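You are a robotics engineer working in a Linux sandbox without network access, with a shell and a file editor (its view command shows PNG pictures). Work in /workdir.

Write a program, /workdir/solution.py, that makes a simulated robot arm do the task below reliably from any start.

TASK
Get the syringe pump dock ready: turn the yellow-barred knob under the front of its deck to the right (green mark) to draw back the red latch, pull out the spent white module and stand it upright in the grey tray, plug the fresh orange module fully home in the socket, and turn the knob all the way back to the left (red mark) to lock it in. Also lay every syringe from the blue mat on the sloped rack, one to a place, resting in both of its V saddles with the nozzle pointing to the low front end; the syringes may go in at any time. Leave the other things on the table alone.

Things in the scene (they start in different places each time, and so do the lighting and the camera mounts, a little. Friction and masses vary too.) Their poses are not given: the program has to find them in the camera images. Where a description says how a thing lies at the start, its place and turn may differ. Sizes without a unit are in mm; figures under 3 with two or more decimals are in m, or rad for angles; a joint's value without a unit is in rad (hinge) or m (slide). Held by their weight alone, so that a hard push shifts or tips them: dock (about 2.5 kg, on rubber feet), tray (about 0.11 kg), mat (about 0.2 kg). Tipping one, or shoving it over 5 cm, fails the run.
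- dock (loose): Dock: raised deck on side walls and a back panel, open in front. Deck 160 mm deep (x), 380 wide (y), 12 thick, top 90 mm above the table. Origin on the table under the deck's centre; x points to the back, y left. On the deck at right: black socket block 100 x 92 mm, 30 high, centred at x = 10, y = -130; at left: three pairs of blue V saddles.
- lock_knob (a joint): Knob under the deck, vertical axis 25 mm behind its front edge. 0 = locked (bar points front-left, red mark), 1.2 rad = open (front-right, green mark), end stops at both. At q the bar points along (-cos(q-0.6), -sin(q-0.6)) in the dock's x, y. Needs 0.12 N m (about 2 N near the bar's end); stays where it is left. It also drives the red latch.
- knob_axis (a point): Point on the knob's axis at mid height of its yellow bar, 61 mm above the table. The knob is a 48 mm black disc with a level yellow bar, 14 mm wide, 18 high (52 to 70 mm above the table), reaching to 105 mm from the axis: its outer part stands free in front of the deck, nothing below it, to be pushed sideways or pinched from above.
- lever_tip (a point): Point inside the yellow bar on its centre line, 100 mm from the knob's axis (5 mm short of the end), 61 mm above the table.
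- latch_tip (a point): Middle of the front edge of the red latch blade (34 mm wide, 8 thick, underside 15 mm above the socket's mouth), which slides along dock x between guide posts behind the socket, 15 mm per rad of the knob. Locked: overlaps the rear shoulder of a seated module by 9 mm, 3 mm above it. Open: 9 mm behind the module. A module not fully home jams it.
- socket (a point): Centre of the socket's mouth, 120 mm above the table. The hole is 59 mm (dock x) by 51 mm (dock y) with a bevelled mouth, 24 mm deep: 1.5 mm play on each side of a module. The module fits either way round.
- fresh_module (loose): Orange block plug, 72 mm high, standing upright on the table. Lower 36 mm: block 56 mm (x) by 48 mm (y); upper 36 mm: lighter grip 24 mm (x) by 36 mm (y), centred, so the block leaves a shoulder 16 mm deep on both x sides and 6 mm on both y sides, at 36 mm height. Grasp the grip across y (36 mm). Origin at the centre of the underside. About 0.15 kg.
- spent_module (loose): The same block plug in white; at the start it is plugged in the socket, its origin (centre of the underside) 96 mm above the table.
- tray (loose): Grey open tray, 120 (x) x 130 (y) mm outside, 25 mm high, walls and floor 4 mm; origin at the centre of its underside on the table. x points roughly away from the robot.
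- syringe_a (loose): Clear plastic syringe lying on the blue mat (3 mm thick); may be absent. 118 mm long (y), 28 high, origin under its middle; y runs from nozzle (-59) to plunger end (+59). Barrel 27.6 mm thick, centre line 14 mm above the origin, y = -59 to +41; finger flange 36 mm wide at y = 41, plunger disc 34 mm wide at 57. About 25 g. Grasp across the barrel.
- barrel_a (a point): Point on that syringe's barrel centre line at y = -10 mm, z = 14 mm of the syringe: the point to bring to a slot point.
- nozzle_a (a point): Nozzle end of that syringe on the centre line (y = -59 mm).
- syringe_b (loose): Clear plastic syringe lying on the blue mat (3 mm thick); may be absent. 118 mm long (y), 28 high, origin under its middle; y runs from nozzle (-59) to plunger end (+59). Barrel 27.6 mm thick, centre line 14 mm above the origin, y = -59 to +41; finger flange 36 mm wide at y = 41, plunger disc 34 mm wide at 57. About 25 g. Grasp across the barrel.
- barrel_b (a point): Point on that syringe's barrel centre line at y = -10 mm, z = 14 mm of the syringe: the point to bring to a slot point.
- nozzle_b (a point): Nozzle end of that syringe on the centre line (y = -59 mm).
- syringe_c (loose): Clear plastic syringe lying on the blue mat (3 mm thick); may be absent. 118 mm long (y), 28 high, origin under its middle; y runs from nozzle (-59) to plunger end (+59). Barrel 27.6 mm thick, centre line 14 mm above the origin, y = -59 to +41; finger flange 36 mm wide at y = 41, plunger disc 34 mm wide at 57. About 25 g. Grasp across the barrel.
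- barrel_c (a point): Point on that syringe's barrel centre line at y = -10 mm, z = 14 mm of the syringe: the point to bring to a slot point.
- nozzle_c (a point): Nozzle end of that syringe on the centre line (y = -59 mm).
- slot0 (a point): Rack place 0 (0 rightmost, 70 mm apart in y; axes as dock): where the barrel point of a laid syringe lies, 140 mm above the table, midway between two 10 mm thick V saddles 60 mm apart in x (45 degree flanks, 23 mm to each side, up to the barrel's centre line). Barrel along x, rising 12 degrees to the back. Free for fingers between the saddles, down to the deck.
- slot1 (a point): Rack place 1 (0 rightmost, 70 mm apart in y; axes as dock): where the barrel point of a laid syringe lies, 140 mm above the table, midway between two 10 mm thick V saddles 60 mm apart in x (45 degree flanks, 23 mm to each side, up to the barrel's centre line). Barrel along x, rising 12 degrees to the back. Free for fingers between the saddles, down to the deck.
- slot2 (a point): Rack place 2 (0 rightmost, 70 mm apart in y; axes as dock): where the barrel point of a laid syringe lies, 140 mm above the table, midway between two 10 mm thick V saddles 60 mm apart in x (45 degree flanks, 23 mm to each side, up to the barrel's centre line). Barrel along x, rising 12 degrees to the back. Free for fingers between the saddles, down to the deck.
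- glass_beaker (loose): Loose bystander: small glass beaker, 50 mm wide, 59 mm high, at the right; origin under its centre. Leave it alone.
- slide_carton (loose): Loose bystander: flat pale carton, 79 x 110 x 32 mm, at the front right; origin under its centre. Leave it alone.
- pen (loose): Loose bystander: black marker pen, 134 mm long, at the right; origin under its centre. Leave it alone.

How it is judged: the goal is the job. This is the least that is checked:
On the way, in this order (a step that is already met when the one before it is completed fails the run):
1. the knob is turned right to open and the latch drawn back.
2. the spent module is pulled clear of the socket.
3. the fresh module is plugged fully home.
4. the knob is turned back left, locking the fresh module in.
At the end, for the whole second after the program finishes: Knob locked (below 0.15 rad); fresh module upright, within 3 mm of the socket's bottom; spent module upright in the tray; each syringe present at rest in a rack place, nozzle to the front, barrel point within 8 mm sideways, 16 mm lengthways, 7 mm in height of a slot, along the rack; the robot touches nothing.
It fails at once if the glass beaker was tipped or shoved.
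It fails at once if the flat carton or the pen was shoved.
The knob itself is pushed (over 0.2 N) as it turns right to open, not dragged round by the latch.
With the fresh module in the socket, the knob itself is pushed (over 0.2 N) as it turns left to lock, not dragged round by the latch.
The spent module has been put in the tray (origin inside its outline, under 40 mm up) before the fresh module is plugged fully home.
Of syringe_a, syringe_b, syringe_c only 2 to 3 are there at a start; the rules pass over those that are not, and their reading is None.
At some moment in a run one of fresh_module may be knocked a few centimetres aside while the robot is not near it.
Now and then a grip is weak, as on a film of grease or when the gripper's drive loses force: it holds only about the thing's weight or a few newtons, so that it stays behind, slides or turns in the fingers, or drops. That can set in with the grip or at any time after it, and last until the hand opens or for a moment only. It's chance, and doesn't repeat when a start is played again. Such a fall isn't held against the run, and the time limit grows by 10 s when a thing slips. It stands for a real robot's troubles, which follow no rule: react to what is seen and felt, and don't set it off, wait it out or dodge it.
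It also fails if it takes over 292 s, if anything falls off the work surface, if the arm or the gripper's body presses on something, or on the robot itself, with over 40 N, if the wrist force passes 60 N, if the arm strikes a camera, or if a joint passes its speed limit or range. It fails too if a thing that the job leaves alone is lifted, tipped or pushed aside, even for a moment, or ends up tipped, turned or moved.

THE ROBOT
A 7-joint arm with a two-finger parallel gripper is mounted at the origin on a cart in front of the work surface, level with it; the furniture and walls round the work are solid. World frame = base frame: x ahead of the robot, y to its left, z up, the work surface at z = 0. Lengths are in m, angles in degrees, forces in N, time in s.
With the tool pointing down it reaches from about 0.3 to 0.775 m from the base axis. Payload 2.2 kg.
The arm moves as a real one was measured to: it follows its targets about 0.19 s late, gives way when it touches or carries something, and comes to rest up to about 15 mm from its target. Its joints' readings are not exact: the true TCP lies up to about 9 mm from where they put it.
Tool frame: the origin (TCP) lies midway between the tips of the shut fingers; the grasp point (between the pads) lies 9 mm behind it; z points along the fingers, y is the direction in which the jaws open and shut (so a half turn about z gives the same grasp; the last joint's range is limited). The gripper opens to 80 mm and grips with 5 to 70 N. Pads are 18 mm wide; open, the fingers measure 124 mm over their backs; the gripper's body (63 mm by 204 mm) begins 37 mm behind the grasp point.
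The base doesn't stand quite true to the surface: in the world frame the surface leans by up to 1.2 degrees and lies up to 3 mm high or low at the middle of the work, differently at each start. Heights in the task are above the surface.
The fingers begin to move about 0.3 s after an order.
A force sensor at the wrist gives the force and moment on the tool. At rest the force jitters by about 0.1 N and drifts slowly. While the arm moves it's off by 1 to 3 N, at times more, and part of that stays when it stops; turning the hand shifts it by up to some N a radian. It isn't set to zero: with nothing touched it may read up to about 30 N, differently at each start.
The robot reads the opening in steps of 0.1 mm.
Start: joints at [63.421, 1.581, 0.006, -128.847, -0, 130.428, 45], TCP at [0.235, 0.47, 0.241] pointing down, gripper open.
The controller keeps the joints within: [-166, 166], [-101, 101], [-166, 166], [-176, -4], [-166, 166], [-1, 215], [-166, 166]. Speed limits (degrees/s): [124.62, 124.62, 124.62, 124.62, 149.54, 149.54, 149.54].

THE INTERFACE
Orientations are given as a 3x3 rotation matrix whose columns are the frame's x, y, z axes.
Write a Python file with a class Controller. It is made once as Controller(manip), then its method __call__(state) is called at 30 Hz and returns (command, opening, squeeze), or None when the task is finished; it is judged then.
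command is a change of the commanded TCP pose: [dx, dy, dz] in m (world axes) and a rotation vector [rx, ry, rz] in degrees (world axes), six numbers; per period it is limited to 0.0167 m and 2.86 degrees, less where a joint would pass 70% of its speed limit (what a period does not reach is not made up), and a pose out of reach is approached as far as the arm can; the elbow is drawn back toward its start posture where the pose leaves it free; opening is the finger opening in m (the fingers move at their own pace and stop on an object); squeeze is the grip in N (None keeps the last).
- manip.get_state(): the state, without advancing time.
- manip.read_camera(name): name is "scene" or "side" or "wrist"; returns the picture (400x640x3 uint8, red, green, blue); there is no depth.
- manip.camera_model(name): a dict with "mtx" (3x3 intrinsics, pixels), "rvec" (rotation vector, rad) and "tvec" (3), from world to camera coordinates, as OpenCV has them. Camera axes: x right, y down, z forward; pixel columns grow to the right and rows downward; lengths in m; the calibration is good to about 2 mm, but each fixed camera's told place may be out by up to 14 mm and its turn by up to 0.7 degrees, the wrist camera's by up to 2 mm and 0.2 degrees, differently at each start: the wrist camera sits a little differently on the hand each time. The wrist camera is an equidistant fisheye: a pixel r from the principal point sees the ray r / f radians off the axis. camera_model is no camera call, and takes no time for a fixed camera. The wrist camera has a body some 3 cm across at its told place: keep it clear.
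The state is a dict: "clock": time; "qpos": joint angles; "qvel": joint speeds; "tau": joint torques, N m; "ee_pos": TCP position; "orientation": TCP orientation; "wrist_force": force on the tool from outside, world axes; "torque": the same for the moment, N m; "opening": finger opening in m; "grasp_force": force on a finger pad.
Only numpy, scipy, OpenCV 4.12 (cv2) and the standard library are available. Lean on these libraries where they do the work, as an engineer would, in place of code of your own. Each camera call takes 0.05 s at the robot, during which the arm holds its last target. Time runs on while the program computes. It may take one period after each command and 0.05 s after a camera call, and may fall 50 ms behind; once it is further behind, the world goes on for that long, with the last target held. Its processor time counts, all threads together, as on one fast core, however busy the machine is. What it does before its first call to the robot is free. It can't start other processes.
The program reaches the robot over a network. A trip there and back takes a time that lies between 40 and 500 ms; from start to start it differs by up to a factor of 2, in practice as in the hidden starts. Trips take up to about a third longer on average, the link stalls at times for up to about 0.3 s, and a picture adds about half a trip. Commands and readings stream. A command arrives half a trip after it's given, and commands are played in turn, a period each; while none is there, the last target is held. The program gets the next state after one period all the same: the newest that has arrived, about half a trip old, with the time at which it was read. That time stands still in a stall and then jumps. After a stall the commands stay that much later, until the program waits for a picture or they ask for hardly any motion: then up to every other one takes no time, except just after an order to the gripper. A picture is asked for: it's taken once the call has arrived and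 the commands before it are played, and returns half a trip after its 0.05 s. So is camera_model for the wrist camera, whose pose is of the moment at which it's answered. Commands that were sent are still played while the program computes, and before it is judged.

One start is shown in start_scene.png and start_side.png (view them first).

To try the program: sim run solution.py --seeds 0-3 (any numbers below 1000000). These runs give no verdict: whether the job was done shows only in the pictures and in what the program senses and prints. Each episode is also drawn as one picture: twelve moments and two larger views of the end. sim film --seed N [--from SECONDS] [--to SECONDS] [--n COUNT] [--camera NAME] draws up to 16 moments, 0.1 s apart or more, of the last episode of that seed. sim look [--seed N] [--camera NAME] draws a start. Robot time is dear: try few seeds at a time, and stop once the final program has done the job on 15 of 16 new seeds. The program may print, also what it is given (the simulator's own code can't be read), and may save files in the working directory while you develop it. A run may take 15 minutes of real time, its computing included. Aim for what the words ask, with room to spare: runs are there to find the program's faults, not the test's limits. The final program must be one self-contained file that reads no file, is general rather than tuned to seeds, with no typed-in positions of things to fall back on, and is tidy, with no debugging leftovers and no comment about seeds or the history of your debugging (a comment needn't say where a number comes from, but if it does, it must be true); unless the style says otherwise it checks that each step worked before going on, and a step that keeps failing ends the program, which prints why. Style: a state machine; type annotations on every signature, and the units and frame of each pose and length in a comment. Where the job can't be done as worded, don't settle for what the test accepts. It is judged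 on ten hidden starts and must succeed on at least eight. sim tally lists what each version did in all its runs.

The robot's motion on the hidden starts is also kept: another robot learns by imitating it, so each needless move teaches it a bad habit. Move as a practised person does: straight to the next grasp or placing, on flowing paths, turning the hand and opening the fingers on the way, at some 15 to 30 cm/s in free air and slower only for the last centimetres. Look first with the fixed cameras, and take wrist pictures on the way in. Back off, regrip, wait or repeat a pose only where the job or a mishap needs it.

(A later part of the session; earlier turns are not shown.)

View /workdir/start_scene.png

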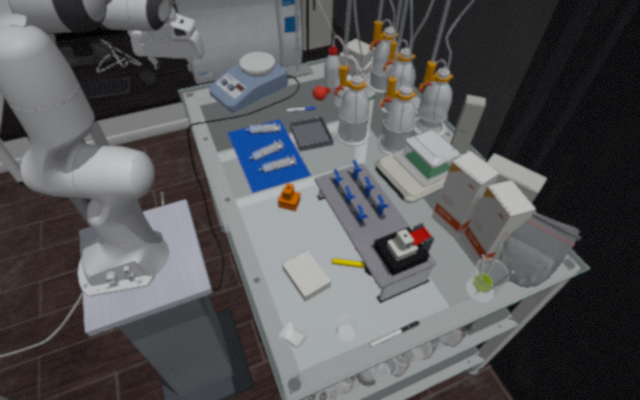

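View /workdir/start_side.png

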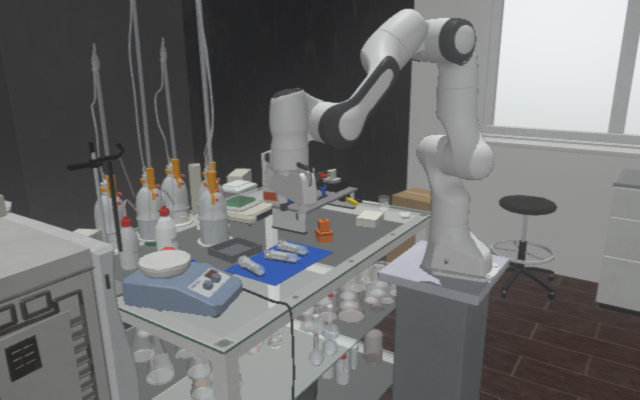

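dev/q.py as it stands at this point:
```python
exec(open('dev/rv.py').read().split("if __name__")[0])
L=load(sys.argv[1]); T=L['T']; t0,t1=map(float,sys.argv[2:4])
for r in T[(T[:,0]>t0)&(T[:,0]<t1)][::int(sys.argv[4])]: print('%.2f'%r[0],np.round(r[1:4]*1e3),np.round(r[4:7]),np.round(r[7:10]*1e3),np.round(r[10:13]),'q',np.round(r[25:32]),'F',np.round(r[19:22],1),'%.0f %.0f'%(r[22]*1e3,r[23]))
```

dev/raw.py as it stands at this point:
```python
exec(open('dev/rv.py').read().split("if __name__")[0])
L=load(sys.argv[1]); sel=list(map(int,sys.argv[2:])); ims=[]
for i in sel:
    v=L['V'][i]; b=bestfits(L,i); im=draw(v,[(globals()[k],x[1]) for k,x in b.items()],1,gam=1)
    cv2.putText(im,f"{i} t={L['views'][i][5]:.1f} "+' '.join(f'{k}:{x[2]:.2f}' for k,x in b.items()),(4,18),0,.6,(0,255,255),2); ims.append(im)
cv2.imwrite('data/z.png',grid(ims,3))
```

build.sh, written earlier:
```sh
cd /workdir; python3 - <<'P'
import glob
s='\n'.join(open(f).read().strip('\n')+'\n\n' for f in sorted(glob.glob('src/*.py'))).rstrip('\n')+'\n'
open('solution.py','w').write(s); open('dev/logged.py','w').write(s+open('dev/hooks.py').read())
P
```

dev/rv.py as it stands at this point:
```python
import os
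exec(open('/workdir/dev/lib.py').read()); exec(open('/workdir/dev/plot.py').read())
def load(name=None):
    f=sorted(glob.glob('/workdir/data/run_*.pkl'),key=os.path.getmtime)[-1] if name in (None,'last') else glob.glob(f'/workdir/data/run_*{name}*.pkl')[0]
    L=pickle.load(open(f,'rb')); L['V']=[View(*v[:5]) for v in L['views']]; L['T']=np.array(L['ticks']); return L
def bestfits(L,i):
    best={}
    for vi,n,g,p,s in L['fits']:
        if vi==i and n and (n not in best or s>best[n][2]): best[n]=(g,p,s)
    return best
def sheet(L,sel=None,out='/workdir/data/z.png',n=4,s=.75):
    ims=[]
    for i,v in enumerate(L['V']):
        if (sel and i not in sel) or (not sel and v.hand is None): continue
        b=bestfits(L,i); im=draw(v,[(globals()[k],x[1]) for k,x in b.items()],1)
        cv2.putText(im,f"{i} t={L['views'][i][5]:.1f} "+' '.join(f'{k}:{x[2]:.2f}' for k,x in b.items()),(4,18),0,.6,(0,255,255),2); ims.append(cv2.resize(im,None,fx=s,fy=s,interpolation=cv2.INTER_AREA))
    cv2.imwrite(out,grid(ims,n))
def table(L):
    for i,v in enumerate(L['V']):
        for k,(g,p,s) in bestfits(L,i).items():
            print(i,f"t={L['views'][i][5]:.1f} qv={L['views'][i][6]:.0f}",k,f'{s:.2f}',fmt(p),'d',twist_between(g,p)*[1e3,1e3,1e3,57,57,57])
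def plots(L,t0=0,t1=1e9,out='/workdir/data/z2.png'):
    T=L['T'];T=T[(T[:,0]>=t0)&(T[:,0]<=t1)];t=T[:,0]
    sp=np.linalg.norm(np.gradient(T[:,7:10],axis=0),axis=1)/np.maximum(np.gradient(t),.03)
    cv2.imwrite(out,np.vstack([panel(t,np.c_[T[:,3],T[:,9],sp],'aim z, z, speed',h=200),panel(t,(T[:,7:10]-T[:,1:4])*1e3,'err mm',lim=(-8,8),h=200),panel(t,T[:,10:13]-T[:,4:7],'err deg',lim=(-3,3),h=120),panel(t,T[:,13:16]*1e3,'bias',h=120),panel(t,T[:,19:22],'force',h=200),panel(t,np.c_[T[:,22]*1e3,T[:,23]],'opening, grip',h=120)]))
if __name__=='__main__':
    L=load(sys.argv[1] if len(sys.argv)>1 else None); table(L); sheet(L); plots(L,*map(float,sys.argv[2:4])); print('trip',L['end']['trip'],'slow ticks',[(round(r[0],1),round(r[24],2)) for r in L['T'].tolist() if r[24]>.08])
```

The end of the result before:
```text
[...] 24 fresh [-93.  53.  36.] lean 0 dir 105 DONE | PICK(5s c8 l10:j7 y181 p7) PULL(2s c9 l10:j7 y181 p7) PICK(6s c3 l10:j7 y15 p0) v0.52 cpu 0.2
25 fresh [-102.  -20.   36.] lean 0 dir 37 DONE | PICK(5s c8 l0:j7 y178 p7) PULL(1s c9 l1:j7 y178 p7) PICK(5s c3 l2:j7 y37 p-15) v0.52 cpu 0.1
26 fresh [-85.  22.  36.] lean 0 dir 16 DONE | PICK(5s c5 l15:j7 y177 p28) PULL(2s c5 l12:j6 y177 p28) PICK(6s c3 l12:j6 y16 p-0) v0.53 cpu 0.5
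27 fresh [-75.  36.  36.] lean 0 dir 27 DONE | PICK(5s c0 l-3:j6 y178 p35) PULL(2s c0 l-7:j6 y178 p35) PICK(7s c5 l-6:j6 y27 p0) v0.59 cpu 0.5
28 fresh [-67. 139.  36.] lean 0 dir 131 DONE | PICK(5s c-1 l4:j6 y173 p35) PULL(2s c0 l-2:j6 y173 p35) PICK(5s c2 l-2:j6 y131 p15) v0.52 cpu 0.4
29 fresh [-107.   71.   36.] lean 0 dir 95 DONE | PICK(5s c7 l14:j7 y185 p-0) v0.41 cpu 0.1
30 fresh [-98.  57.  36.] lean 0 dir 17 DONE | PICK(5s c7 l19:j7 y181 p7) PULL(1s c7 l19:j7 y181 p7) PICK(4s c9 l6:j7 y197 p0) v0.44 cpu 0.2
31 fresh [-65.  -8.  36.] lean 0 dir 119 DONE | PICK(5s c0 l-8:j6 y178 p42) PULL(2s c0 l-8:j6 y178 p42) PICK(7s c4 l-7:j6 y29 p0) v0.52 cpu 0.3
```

```bash
cd /workdir && echo "none 0 0" > dev/inject; echo 130 > dev/limit; sh build.sh; sim run dev/logged.py --seeds 19 2>&1 | tail -60; sim tally | tail -2 | head -1;  echo "modules 0.6 3.0" > dev/inject; echo 190 > dev/limit; sim run dev/logged.py --seeds 8,9 2>&1 | tail -170; sim tally | tail -2 | head -1
```

```text
seed 19: ran (69.84 s, 1.47 s of it while the program computed)
  peaks (forces smoothed over 0.04 s; joint_speed as a share of its limit): {'wrist_N': 12.52, 'joint_speed': 0.54}
  printed:
      0.1 s  SURVEY
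      4.5 s  OPEN_KNOB
      7.6 s  PICK_SPENT
     11.6 s  STOW_SPENT
           spent module [ -6.1    1.01   3.89  -0.39   0.46 164.11] knob 1.21
     18.7 s  PICK_FRESH
     25.7 s  PULL_OUT
     27.9 s  PICK_FRESH
     35.1 s  PLUG_FRESH
           fresh module [   1.55   -1.37   -0.58    0.06   -0.47 -178.64] knob 1.21
     42.4 s  LOCK_KNOB
     47.2 s  PICK_SYRINGE
     52.1 s  LAY_SYRINGE
           syringe 1 [ 1.22 -0.55  2.71  1.17 -0.55 -0.05] knob 0.02
     57.1 s  PICK_SYRINGE
     61.8 s  LAY_SYRINGE
           syringe 2 [ 0.74 -0.05  1.65  0.87 -0.96  0.23] knob 0.02
     66.7 s  INSPECT
           syringe 1 [ 0.43  0.6   2.28  0.73  0.48 -0.12] knob 0.02
           syringe 2 [ 0.29  0.09  1.67  0.82 -0.32  0.03] knob 0.02
     68.1 s  DONE
    log /workdir/data/run_221607664_4258.pkl
seed 19 drawn, picture: /workdir/pics/film_17_19.png
1 run
version 10, dev/logged.py: 1 runs, on seeds 19; peak wrist force 12 N, highest fall 1 mm, largest shift of a thing to be left alone 0 mm
seed 8: ran (45.61 s, 3.57 s of it while the program computed)
  peaks (forces smoothed over 0.04 s; joint_speed as a share of its limit): {'wrist_N': 29.8, 'joint_speed': 0.53}
  printed:
      0.1 s  SURVEY
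      4.7 s  OPEN_KNOB
      7.6 s  PICK_SPENT
     11.5 s  STOW_SPENT
    12.8 INJECT [  20.89 -101.32  151.61]
     13.8 s  spent module: it slipped out of the fingers
     13.8 s  RECOVER
     13.8 s  SEARCH
     30.3 s  PICK_SPENT
     34.5 s  spent module: the hand ran into something
     34.5 s  RECOVER
     35.4 s  PICK_SPENT
     36.5 s  spent module: the hand ran into something
     36.5 s  RECOVER
     37.4 s  PICK_SPENT
     38.3 s  spent module: the hand ran into something
     38.3 s  RECOVER
     39.2 s  PICK_SPENT
     40.3 s  spent module: the hand ran into something
     40.3 s  RECOVER
     41.3 s  PICK_SPENT
     42.3 s  spent module: the hand ran into something
     42.3 s  RECOVER
     43.2 s  PICK_SPENT
     44.1 s  spent module: the hand ran into something
     44.1 s  giving up: PICK_SPENT keeps failing
     44.1 s  FAILED
    log /workdir/data/run_221756875_4285.pkl
seed 9: ran (142.4 s, 9.58 s of it while the program computed)
  peaks (forces smoothed over 0.04 s; joint_speed as a share of its limit): {'wrist_N': 14.96, 'joint_speed': 0.56}
  printed:
      0.0 s  SURVEY
      4.3 s  OPEN_KNOB
      7.0 s  PICK_SPENT
     10.8 s  STOW_SPENT
    13.3 INJECT [-92.9  129.97 137.75]
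     14.4 s  spent module: it slipped out of the fingers
     14.4 s  RECOVER
     14.4 s  SEARCH
     26.6 s  PICK_SPENT
     31.6 s  spent module: it is not where it was expected
     31.6 s  RECOVER
     31.6 s  SEARCH
     37.0 s  PICK_SPENT
     45.2 s  spent module: it is not where it was expected
     45.2 s  RECOVER
     45.2 s  SEARCH
     48.6 s  PICK_SPENT
     58.5 s  SET_STRAIGHT
     63.4 s  PICK_SPENT
     69.6 s  SET_STRAIGHT
     77.0 s  PICK_SPENT
     83.2 s  STOW_SPENT
           spent module [-5.67  0.02  7.95  0.1   0.51 -0.63] knob 1.19
     88.2 s  PICK_FRESH
     93.6 s  PLUG_FRESH
    96.1 INJECT [   4.79 -131.53  158.57]
     97.3 s  fresh module: it slipped out of the fingers
     97.3 s  RECOVER
     97.3 s  SEARCH
    100.2 s  PICK_FRESH
    106.2 s  SET_STRAIGHT
    114.6 s  PICK_FRESH
    123.7 s  SET_STRAIGHT
    128.6 s  PICK_FRESH
    133.5 s  PLUG_FRESH
           fresh module [-0.18 -1.39  0.18  0.07  1.37 -0.02] knob 1.19
    141.0 s  DONE
    log /workdir/data/run_222026063_4287.pkl
seed 8 drawn, picture: /workdir/pics/film_19_8.png
seed 9 drawn, picture: /workdir/pics/film_19_9.png
2 run
version 10, dev/logged.py: 3 runs, on seeds 8-9,19; peak wrist force 30 N, highest fall 104 mm, largest shift of a thing to be left alone 3 mm
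```

View /workdir/pics/film_19_9.png

```bash
cd /workdir && python3 dev/rv.py 221756875 | cut -c1-110; python3 dev/q.py 221756875 31.5 37 8; python3 dev/raw.py 221756875 4 5 6 7 8; cp data/z.png data/a.png;  python3 dev/rv.py 222026063 | cut -c1-110;  python3 dev/raw.py 222026063 4 6 7 9 10 12 13 15 16
```

View /workdir/data/a.png

View /workdir/data/z.png

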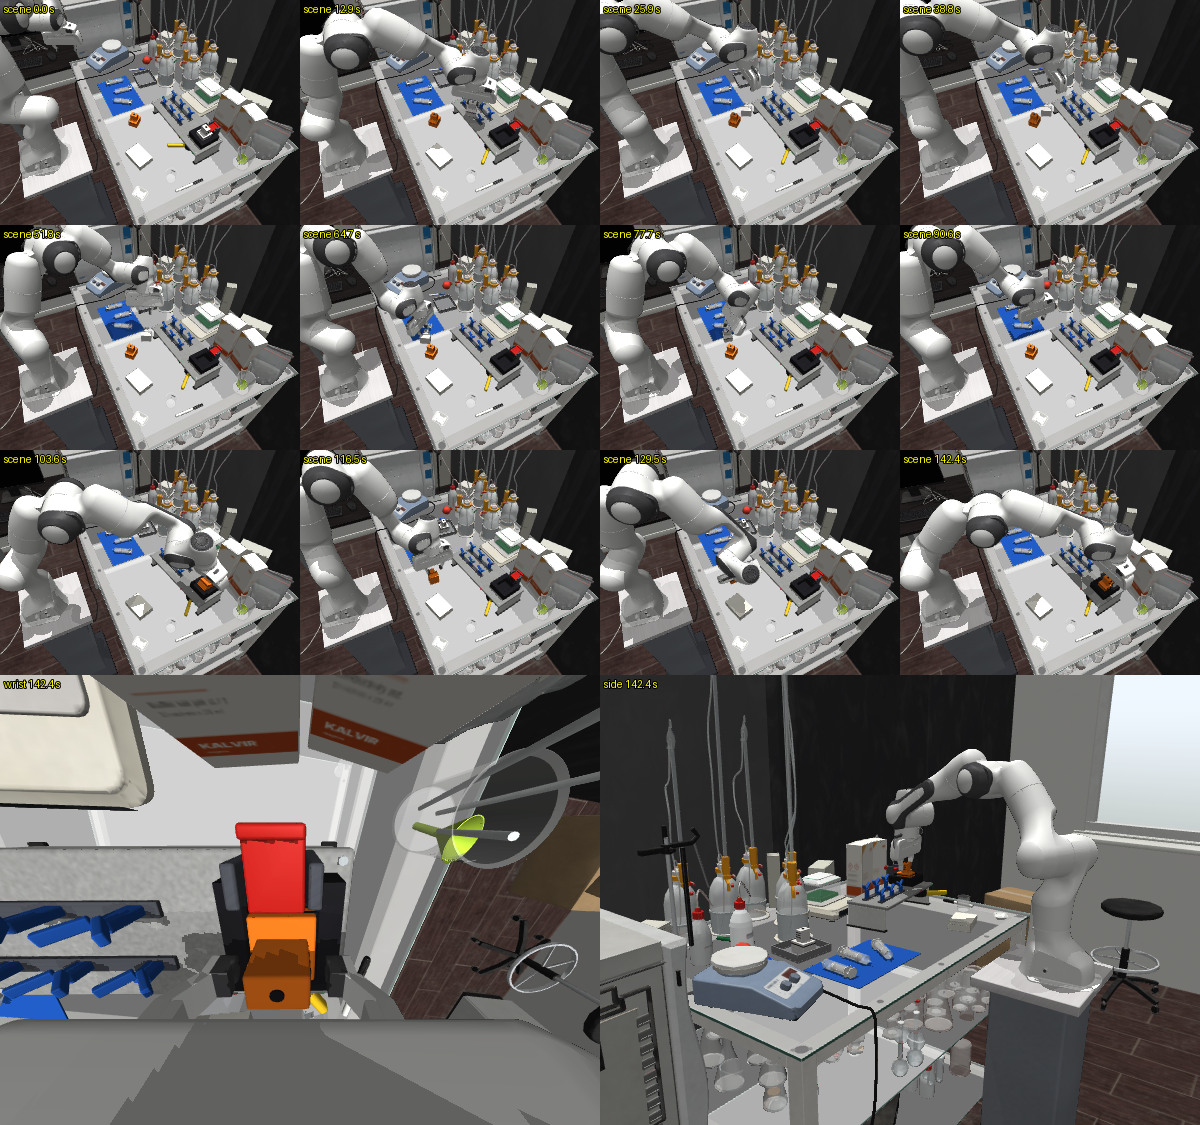

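```text
0 t=0.1 qv=0 DOCK 0.79 [ 615.65 -105.53   -0.31] [ 5.17  0.01 -0.11] d [-0.07 -0.49 -0.31 -0.11  0.01  0.17]
0 t=0.1 qv=0 TRAY 0.87 [623.52 294.03  -0.44] [-4.95 -0.04  0.02] d [ 1.54  2.16 -0.13  0.02 -0.04 -4.93]
0 t=0.1 qv=0 FRESH 0.81 [469.41 -71.14  -0.37] [132.99  -0.08  -0.06] d [ 1.42  1.05 -0.37 -0.06 -0.08 -2.  ]
0 t=0.1 qv=0 SYRINGE 0.91 [441.83 164.07  16.89] [-154.11   -0.04   -0.01] d [  1.76   4.11  -0.11  -0.01  -0.
1 t=4.7 qv=7 DOCK 0.76 [ 610.28 -103.89    3.35] [ 5.13 -0.71 -0.88] d [-5.21  2.11  3.67 -0.77 -0.71 -0.04]
3 t=9.8 qv=0 DOCK 0.81 [ 610.05 -106.02    1.49] [ 5.01 -0.66 -1.05] d [-0.44 -2.07 -1.89 -0.17  0.05 -0.12]
3 t=9.8 qv=0 SPENT 0.91 [ 630.15 -232.77   99.66] [ 4.7  -0.46 -0.81] d [ 0.08  0.19 -0.31  0.24  0.2  -0.31]
4 t=16.4 qv=2 SPENT 0.41 [580.19 -59.85 189.62] [147.38   4.84 175.21] d [ 2.54  0.1   6.9  -4.66 -4.92  2.4 ]
7 t=28.8 qv=4 SPENT 0.59 [551.8  -82.82  62.34] [ -84.58   42.18 -179.8 ] d [-10.55   2.96 -10.93   7.64  17.7
trip 0 slow ticks [(0.1, 0.65), (9.6, 0.09), (11.5, 0.34), (17.8, 3.14), (30.1, 2.77)]
31.78 [ 612. -153.  241.] [180.   0.   0.] [ 611. -153.  241.] [180.   1.   1.] q [  -5.   18.  -10. -107.    3.  126. -151.] F [ 0.1  0.4 -0.1] 80 0
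32.05 [ 607. -143.  241.] [172.   0.   0.] [ 611. -153.  241.] [180.   1.   1.] q [  -5.   18.   -9. -107.    3.  126. -151.] F [ 0.2  0.5 -0.4] 80 0
32.31 [ 598. -122.  237.] [155.   0.   0.] [ 612. -148.  241.] [174.   1.   0.] q [  -5.   18.   -9. -107.    3.  126. -145.] F [ 0.5 -0.7  0.1] 67 0
32.58 [588. -99. 229.] [136.   0.   0.] [ 608. -131.  235.] [159.   0.  -0.] q [  -4.   18.   -9. -108.    3.  126. -129.] F [ 0.2 -0.2 -1. ] 56 0
32.84 [577. -77. 216.] [118.   0.   0.] [ 598. -104.  228.] [141.  -1.   0.] q [  -2.   16.   -9. -111.    3.  126. -109.] F [ 0.1 -2.7  0.4] 56 0
33.11 [569. -57. 198.] [102.   0.   0.] [587. -81. 216.] [123.  -1.   0.] q [   0.   15.   -9. -115.    3.  129.  -88.] F [-0.9 -1.6  0.6] 56 0
33.38 [565. -48. 188.] [96.  1. -0.] [577. -60. 199.] [107.  -0.   1.] q [   2.   14.   -9. -119.    3.  132.  -70.] F [-2.7 -1.  -0.4] 56 0
33.65 [559. -36. 173.] [95. 12. -0.] [571. -50. 187.] [98.  0.  1.] q [   4.   14.   -9. -121.    2.  134.  -59.] F [-2.5 -2.   0.1] 56 0
33.92 [553. -23. 149.] [95. 27. -0.] [566. -42. 176.] [96. 10.  1.] q [   7.   14.  -10. -123.  -11.  137.  -45.] F [-2.1 -2.5  0.2] 56 0
34.17 [547.  -8. 106.] [95. 42. -0.] [555. -23. 158.] [96. 23.  0.] q [  15.   15.  -12. -125.  -30.  137.  -25.] F [-2.9 -2.   2.2] 56 0
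34.44 [544.  -3.  65.] [95. 48. -0.] [547. -11. 133.] [95. 38. -1.] q [  23.   20.  -16. -125.  -46.  132.   -6.] F [-4.8 -3.4 22.9] 56 5
34.71 [547.  -1. 138.] [94. 42. -2.] [547.  -4. 111.] [91. 46. -4.] q [  28.   26.  -17. -122.  -51.  128.    4.] F [-4.  -5.3 25.5] 56 0
34.98 [545.  14. 155.] [94. 42. -2.] [555.  -4. 120.] [92. 45. -3.] q [  28.   25.  -18. -122.  -50.  128.    2.] F [-4.  -0.7 -0.2] 56 0
35.24 [545.  15. 156.] [94. 42. -2.] [558.   9. 151.] [92. 43. -4.] q [  28.   21.  -17. -122.  -49.  127.   -1.] F [-3.8 -0.5  1.7] 56 0
35.52 [545.  13. 155.] [94. 43. -2.] [555.  14. 154.] [93. 42. -4.] q [  29.   20.  -17. -123.  -48.  127.   -1.] F [ 0.4 -0.2 -0.5] 56 0
35.78 [545.   2. 126.] [95. 46. -1.] [553.  13. 153.] [93. 43. -4.] q [  29.   20.  -17. -123.  -48.  126.   -1.] F [ 0.5 -0.1 -0.8] 56 0
36.04 [544.  -2.  73.] [95. 48. -0.] [546.   7. 140.] [94. 44. -2.] q [  29.   22.  -17. -123.  -49.  126.   -1.] F [1.1 0.  0.3] 56 0
36.32 [544.  -3.  57.] [95. 48. -0.] [549.  -2. 115.] [92. 47. -3.] q [  29.   26.  -17. -122.  -52.  127.    4.] F [ 3.  -3.5 17. ] 56 0
36.58 [554.  -3. 110.] [89. 47. -6.] [555.  -6. 107.] [88. 47. -6.] q [  29.   28.  -18. -121.  -52.  127.    7.] F [-4.7 -2.6 25.6] 56 0
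36.83 [552.  16. 128.] [89. 47. -6.] [556.  -6. 108.] [88. 47. -7.] q [  30.   28.  -19. -121.  -52.  127.    7.] F [-0.6 -0.9  2. ] 56 0
0 t=0.0 qv=0 DOCK 0.74 [ 635.96 -135.75    0.35] [ 4.8  -0.    0.19] d [-2.53  1.66  0.35  0.19 -0.   -0.2 ]
0 t=0.0 qv=0 TRAY 0.93 [622.92 321.93   0.18] [-4.01  0.    0.02] d [ 0.93  1.98 -0.17  0.02  0.   -3.99]
0 t=0.0 qv=0 FRESH 0.85 [427.39  23.92  -0.29] [45.35 -0.02  0.14] d [-1.18  0.16 -0.29  0.13 -0.02  0.35]
0 t=0.0 qv=0 SYRINGE 0.87 [444.21 379.84  17.15] [174.3    0.05  -0.  ] d [-0.19 -0.02  0.15  0.    0.05 -2.7 
1 t=4.3 qv=8 DOCK 0.83 [ 646.38 -155.44    3.6 ] [ 4.99 -0.19 -1.12] d [ 2.   -3.61  3.27 -1.31 -0.19  0.19]
3 t=9.1 qv=1 DOCK 0.82 [ 646.73 -157.46    1.18] [ 4.92 -0.58 -1.32] d [ 0.17 -1.99 -2.47 -0.2  -0.38 -0.08]
3 t=9.1 qv=1 SPENT 0.90 [ 666.92 -283.77   99.94] [ 4.57 -0.38 -1.11] d [ 0.27  0.19 -0.3   0.2   0.2  -0.34]
4 t=16.2 qv=5 SPENT 0.52 [517.2   15.28  18.83] [153.54   4.69 103.5 ] d [ -1.34 -13.69   0.58  -6.97   3.1   
7 t=25.1 qv=5 SPENT 0.68 [518.14  22.51  16.26] [151.08   2.16  91.2 ] d [ -0.59 -13.93  -1.2  -27.51   1.64  
9 t=31.6 qv=1 SPENT 0.61 [481.71 -17.26   7.57] [-62.82  14.6   87.69] d [  7.52  -8.05  17.26  -3.79   2.2  -
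10 t=35.4 qv=1 SPENT 0.72 [516.7   22.97  18.13] [150.84   2.58  90.66] d [-0.95 -1.38  0.03 -0.27  0.83 -0.75
12 t=42.1 qv=1 SPENT 0.67 [547.97  56.13  29.15] [-38.42   2.66  96.18] d [-11.86  10.27 -20.23   4.79  14.62 
13 t=45.2 qv=2 SPENT 0.50 [516.34  52.24  27.33] [ 61.45   8.6  102.23] d [-0.68 -2.   -1.21  5.64  2.85 -6.44
14 t=47.3 qv=3 SPENT 0.79 [517.55  23.23  17.49] [151.3    2.14  91.19] d [-2.29 -2.15 -0.05  1.16  1.27 -2.14
16 t=52.5 qv=2 SPENT 0.57 [513.71  19.43  12.54] [152.35   1.02  83.34] d [ 1.73 -4.99 -5.08 -7.84  0.99  1.17
17 t=55.6 qv=4 SPENT 0.94 [514.59  24.57  24.76] [151.89   1.36  90.18] d [ 3.07 12.24  1.    6.81 -0.44 -0.37
18 t=61.8 qv=1 SPENT 0.91 [390.    59.69  70.33] [150.24  -1.5   90.62] d [1.24 0.6  1.28 0.09 0.28 1.15]
19 t=63.4 qv=13 SPENT 0.86 [400.58  61.87  25.44] [149.27  -0.26  90.2 ] d [ 1.02 -0.82  0.13  0.44 -0.3   0.9
20 t=67.1 qv=4 SPENT 0.70 [403.99  56.51  23.82] [150.11   1.1   90.43] d [-5.68 -1.6  -2.86  0.22  0.83 -1.36
21 t=74.6 qv=1 SPENT 0.63 [382.27  90.57  54.51] [-89.15  -1.75 -24.48] d [ 0.14  0.04  0.03  0.07 -0.11 -0.01
22 t=77.0 qv=0 SPENT 0.72 [430.73  92.49  13.65] [-98.29   4.06   2.9 ] d [-4.9   2.15  0.39  4.44  3.61 -8.34
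23 t=80.6 qv=1 SPENT 0.71 [432.94  90.93   4.22] [-102.51    3.2    -1.07] d [ 4.71 -3.65 -8.95 -3.68 -0.91 -4
24 t=86.0 qv=4 SPENT 0.83 [623.6  304.38  56.69] [-5.14 -1.19  0.06] d [ 0.54  1.62 -0.51 -0.04 -0.38 -0.03]
24 t=86.0 qv=4 TRAY 0.76 [638.1  312.58  -5.69] [-4.26 -0.68 -0.74] d [ 0.39  2.46 -0.38  0.35 -0.3   2.72]
25 t=88.2 qv=2 SPENT 0.81 [632.36 313.14   2.19] [-4.9  -0.18 -0.63] d [-0.24 -1.4  -1.93  0.09  0.49 -0.63]
26 t=88.2 qv=2 FRESH 0.85 [394.71 -10.04  -0.31] [45.04 -0.04  0.13] d [-1.3   0.21 -0.31  0.13 -0.04  0.04]
27 t=91.9 qv=7 FRESH 0.87 [408.18 -28.17   2.18] [42.04  0.23 -0.54] d [ 3.25 -1.11  6.73  0.85 -0.13 -2.98]
28 t=96.6 qv=3 FRESH 0.91 [ 662.13 -284.04  124.33] [ 2.62 -0.3  -2.29] d [-0.02  0.07  0.09 -0.01  0.15 -0.55
28 t=96.6 qv=3 DOCK 0.81 [ 641.51 -163.43    0.76] [ 8.81 -0.22 -1.42] d [-5.72 -5.48 -0.49 -0.07  0.26  3.88]
29 t=98.9 qv=1 FRESH 0.63 [ 683.07 -290.02  160.02] [  10.23    7.53 -178.96] d [ 0.39  4.04  0.38 -1.59 -1.65
31 t=103.7 qv=1 DOCK 0.79 [ 640.92 -164.17    0.51] [ 8.52 -0.16 -1.42] d [-0.69 -0.64 -0.26 -0.01  0.08 -0.29
31 t=103.7 qv=1 FRESH 0.71 [ 677.38 -288.96  163.34] [  8.68   1.69 176.88] d [-5.8  -2.09 -2.55 -4.01  5.78  
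32 t=112.8 qv=7 FRESH 0.70 [411.63  -5.45  77.23] [-11.34  88.93  78.  ] d [-0.89 -0.24  8.82 -0.22  0.26  0.9
33 t=114.6 qv=5 FRESH 0.67 [413.15  -8.68  28.13] [ 117.94   89.21 -157.27] d [ 3.76 -1.18 14.95 -5.33  1.27 -
34 t=118.3 qv=4 FRESH 0.96 [410.63 -61.75  27.66] [-109.66   89.    162.77] d [ 0.55  1.17 -6.98  7.6   0.22  
35 t=121.4 qv=4 FRESH 0.79 [414.16 -55.08  28.24] [-120.59   89.49  151.54] d [-0.71 -3.23  6.8  -0.3  -0.5  -
36 t=126.8 qv=4 FRESH 0.79 [405.62 -34.84  42.73] [89.98  1.3   2.66] d [ 0.02  1.19 -3.13  2.16 -0.78 -0.15]
37 t=128.6 qv=3 FRESH 0.76 [411.93 -32.     6.92] [90.48  2.56  2.75] d [-3.64  3.01  6.05  2.97  3.4   0.51]
38 t=131.0 qv=3 FRESH 0.92 [418.16 -26.15   2.98] [90.58  0.89 -0.28] d [ 5.96 -6.45 -3.37 -3.01 -1.66  0.14]
39 t=136.9 qv=3 FRESH 0.86 [ 665.72 -288.3   139.32] [ 9.32  0.22 -0.98] d [-0.33 -1.23 -0.74  0.28 -0.36  0.0
39 t=136.9 qv=3 DOCK 0.79 [ 641.64 -163.25    0.87] [ 8.83 -0.2  -1.35] d [ 0.84  0.79  0.38  0.08 -0.05  0.31
40 t=141.0 qv=0 DOCK 0.66 [ 642.12 -162.14    0.93] [ 8.86 -0.54 -1.06] d [ 0.65  1.03  0.08  0.29 -0.34  0.02
40 t=141.0 qv=0 FRESH 0.85 [ 670.87 -288.81   99.61] [ 8.82  0.84 -0.99] d [-2.93  0.76 -0.16  0.2   1.56 -0.0
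trip 0 slow ticks [(0.0, 0.71), (4.1, 0.18), (10.8, 0.37), (17.4, 1.42), (26.4, 2.77), (31.5, 0.19), (36.7, 2.
```

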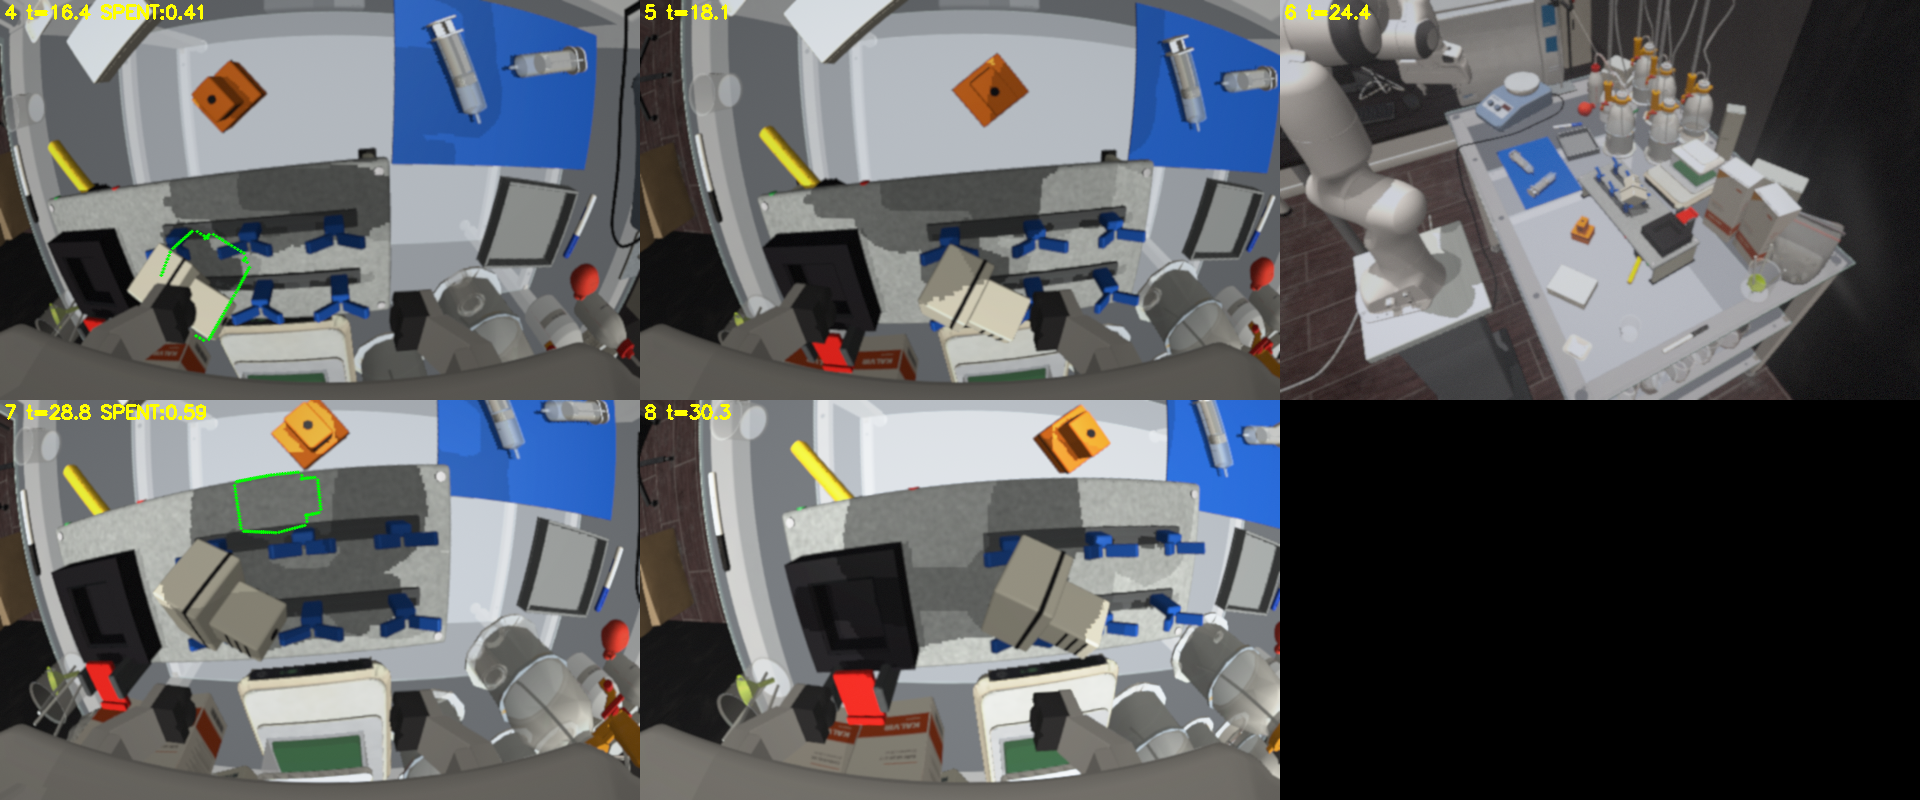

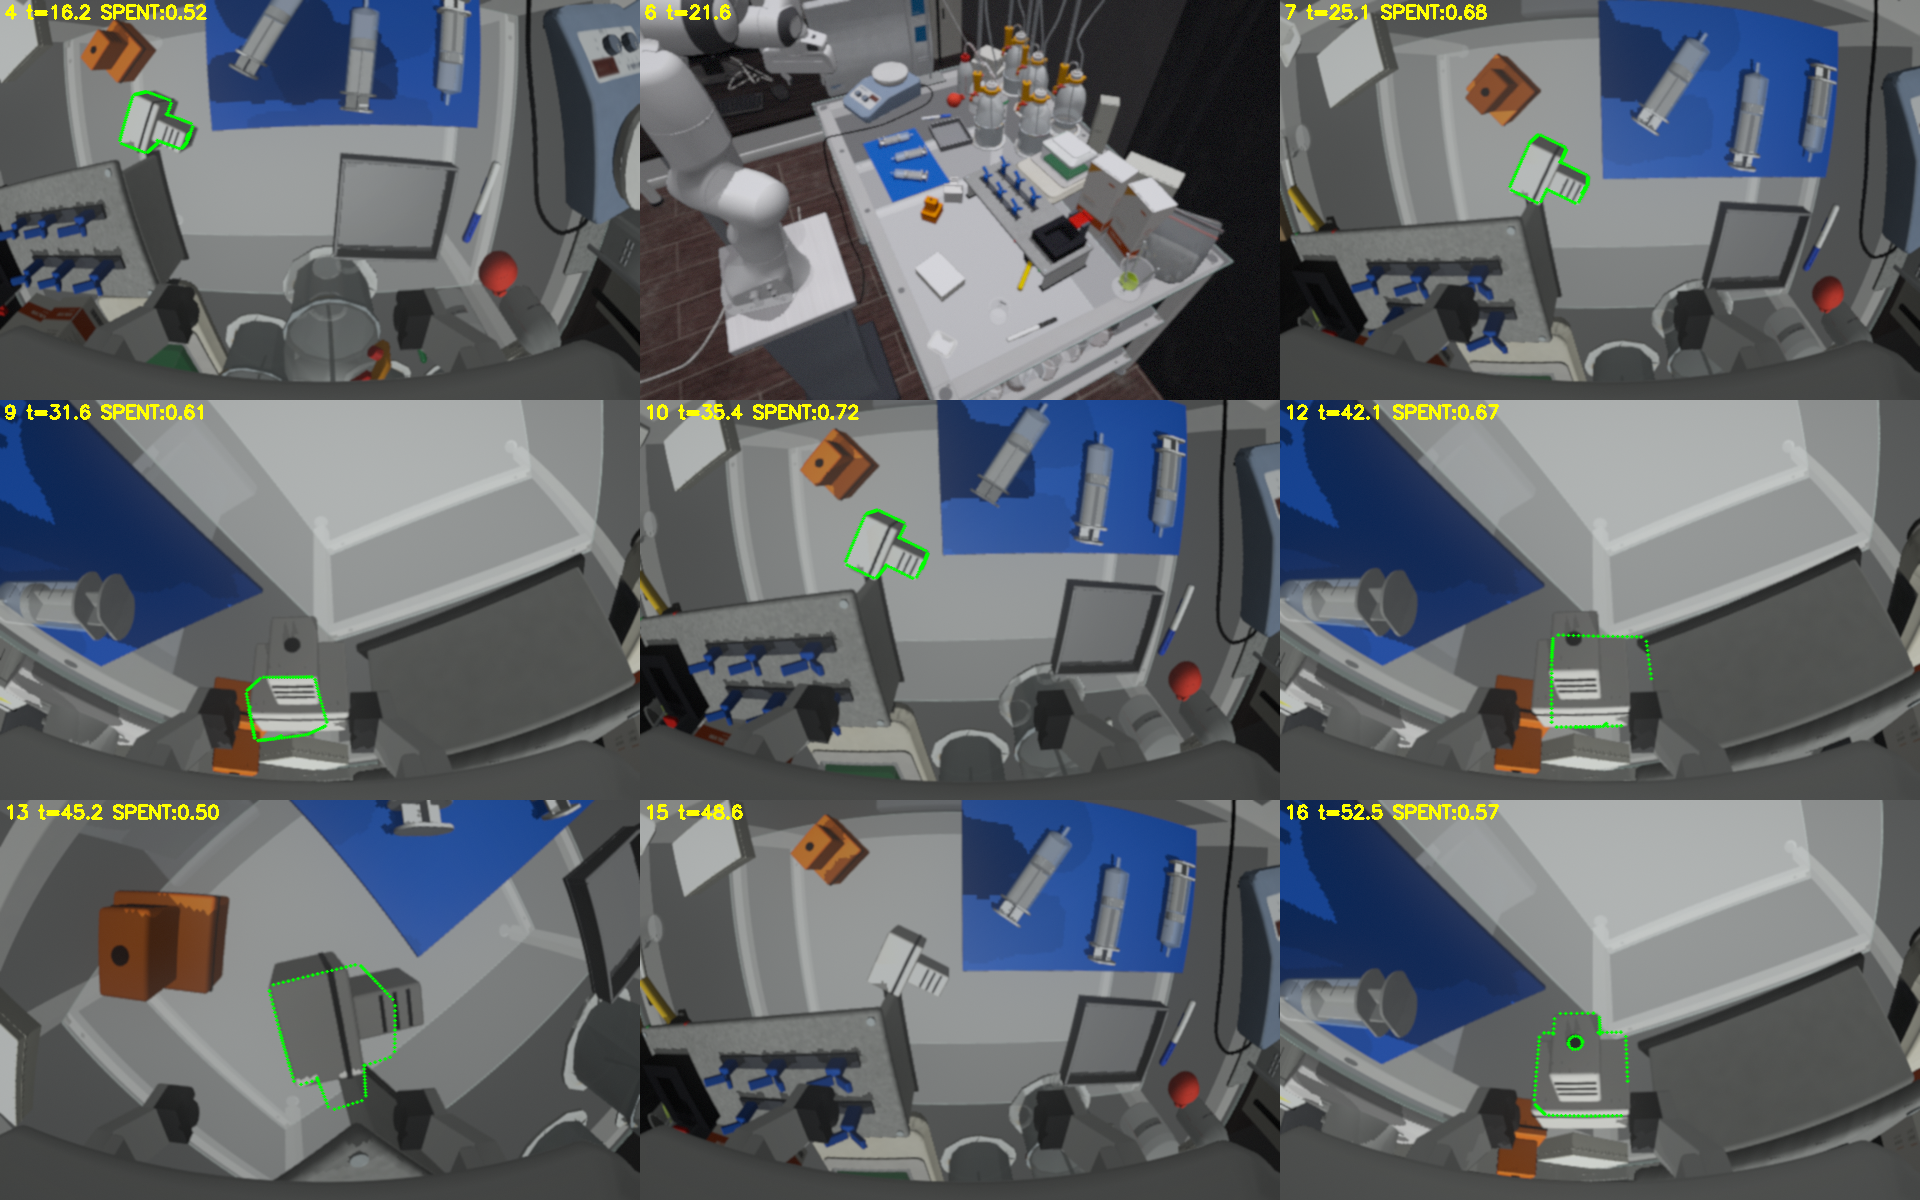

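```bash
cd /workdir && python3 - <<'E'
exec(open('/workdir/dev/rv.py').read().split("if __name__")[0])
L=load('222026063'); ims=[]
def face(v,T,axis,sign,off):
    u,z=np.meshgrid(np.arange(-35,35,.2),np.arange(78,-4,-.2)); P=np.zeros(u.shape+(3,)); P[...,axis]=sign*off; P[...,1-axis]=u; P[...,2]=z
    im=sample((255*(v.image[...,::-1]/255.)**.7).astype(np.uint8),v.project(carry(T,P*MM)))
    for k in range(0,78,10): r=int((78-k)/.2); im[r,::6]=(0,255,255); cv2.putText(im,str(k),(0,r),0,.4,(0,255,255))
    for k in range(-30,35,10): im[::6,int((k+35)/.2)]=(0,255,255)
    return im
for vi,n in ((17,'SPENT'),(18,'SPENT'),(24,'SPENT'),(34,'FRESH'),(27,'FRESH')):
    v=L['V'][vi]; T=bestfits(L,vi)[n][1]; e=carry(inv(T),v.pose[:3,3]); ax=int(abs(e[1])>abs(e[0])); s=np.sign(e[ax]); print(vi,e,ax)
    ims+=[face(v,T,ax,s,(28,24)[ax]),face(v,T,ax,s,(12,18)[ax])]
cv2.imwrite('data/z.png',grid(ims[::2]+ims[1::2],5))
E
```

View /workdir/data/z.png

```text
17 [0.07 0.14 0.03] 1
18 [0.1  0.06 0.05] 0
24 [-0.08  0.01  0.14] 0
34 [-0.16 -0.03 -0.05] 0
27 [ 0.08 -0.01  0.19] 0
```

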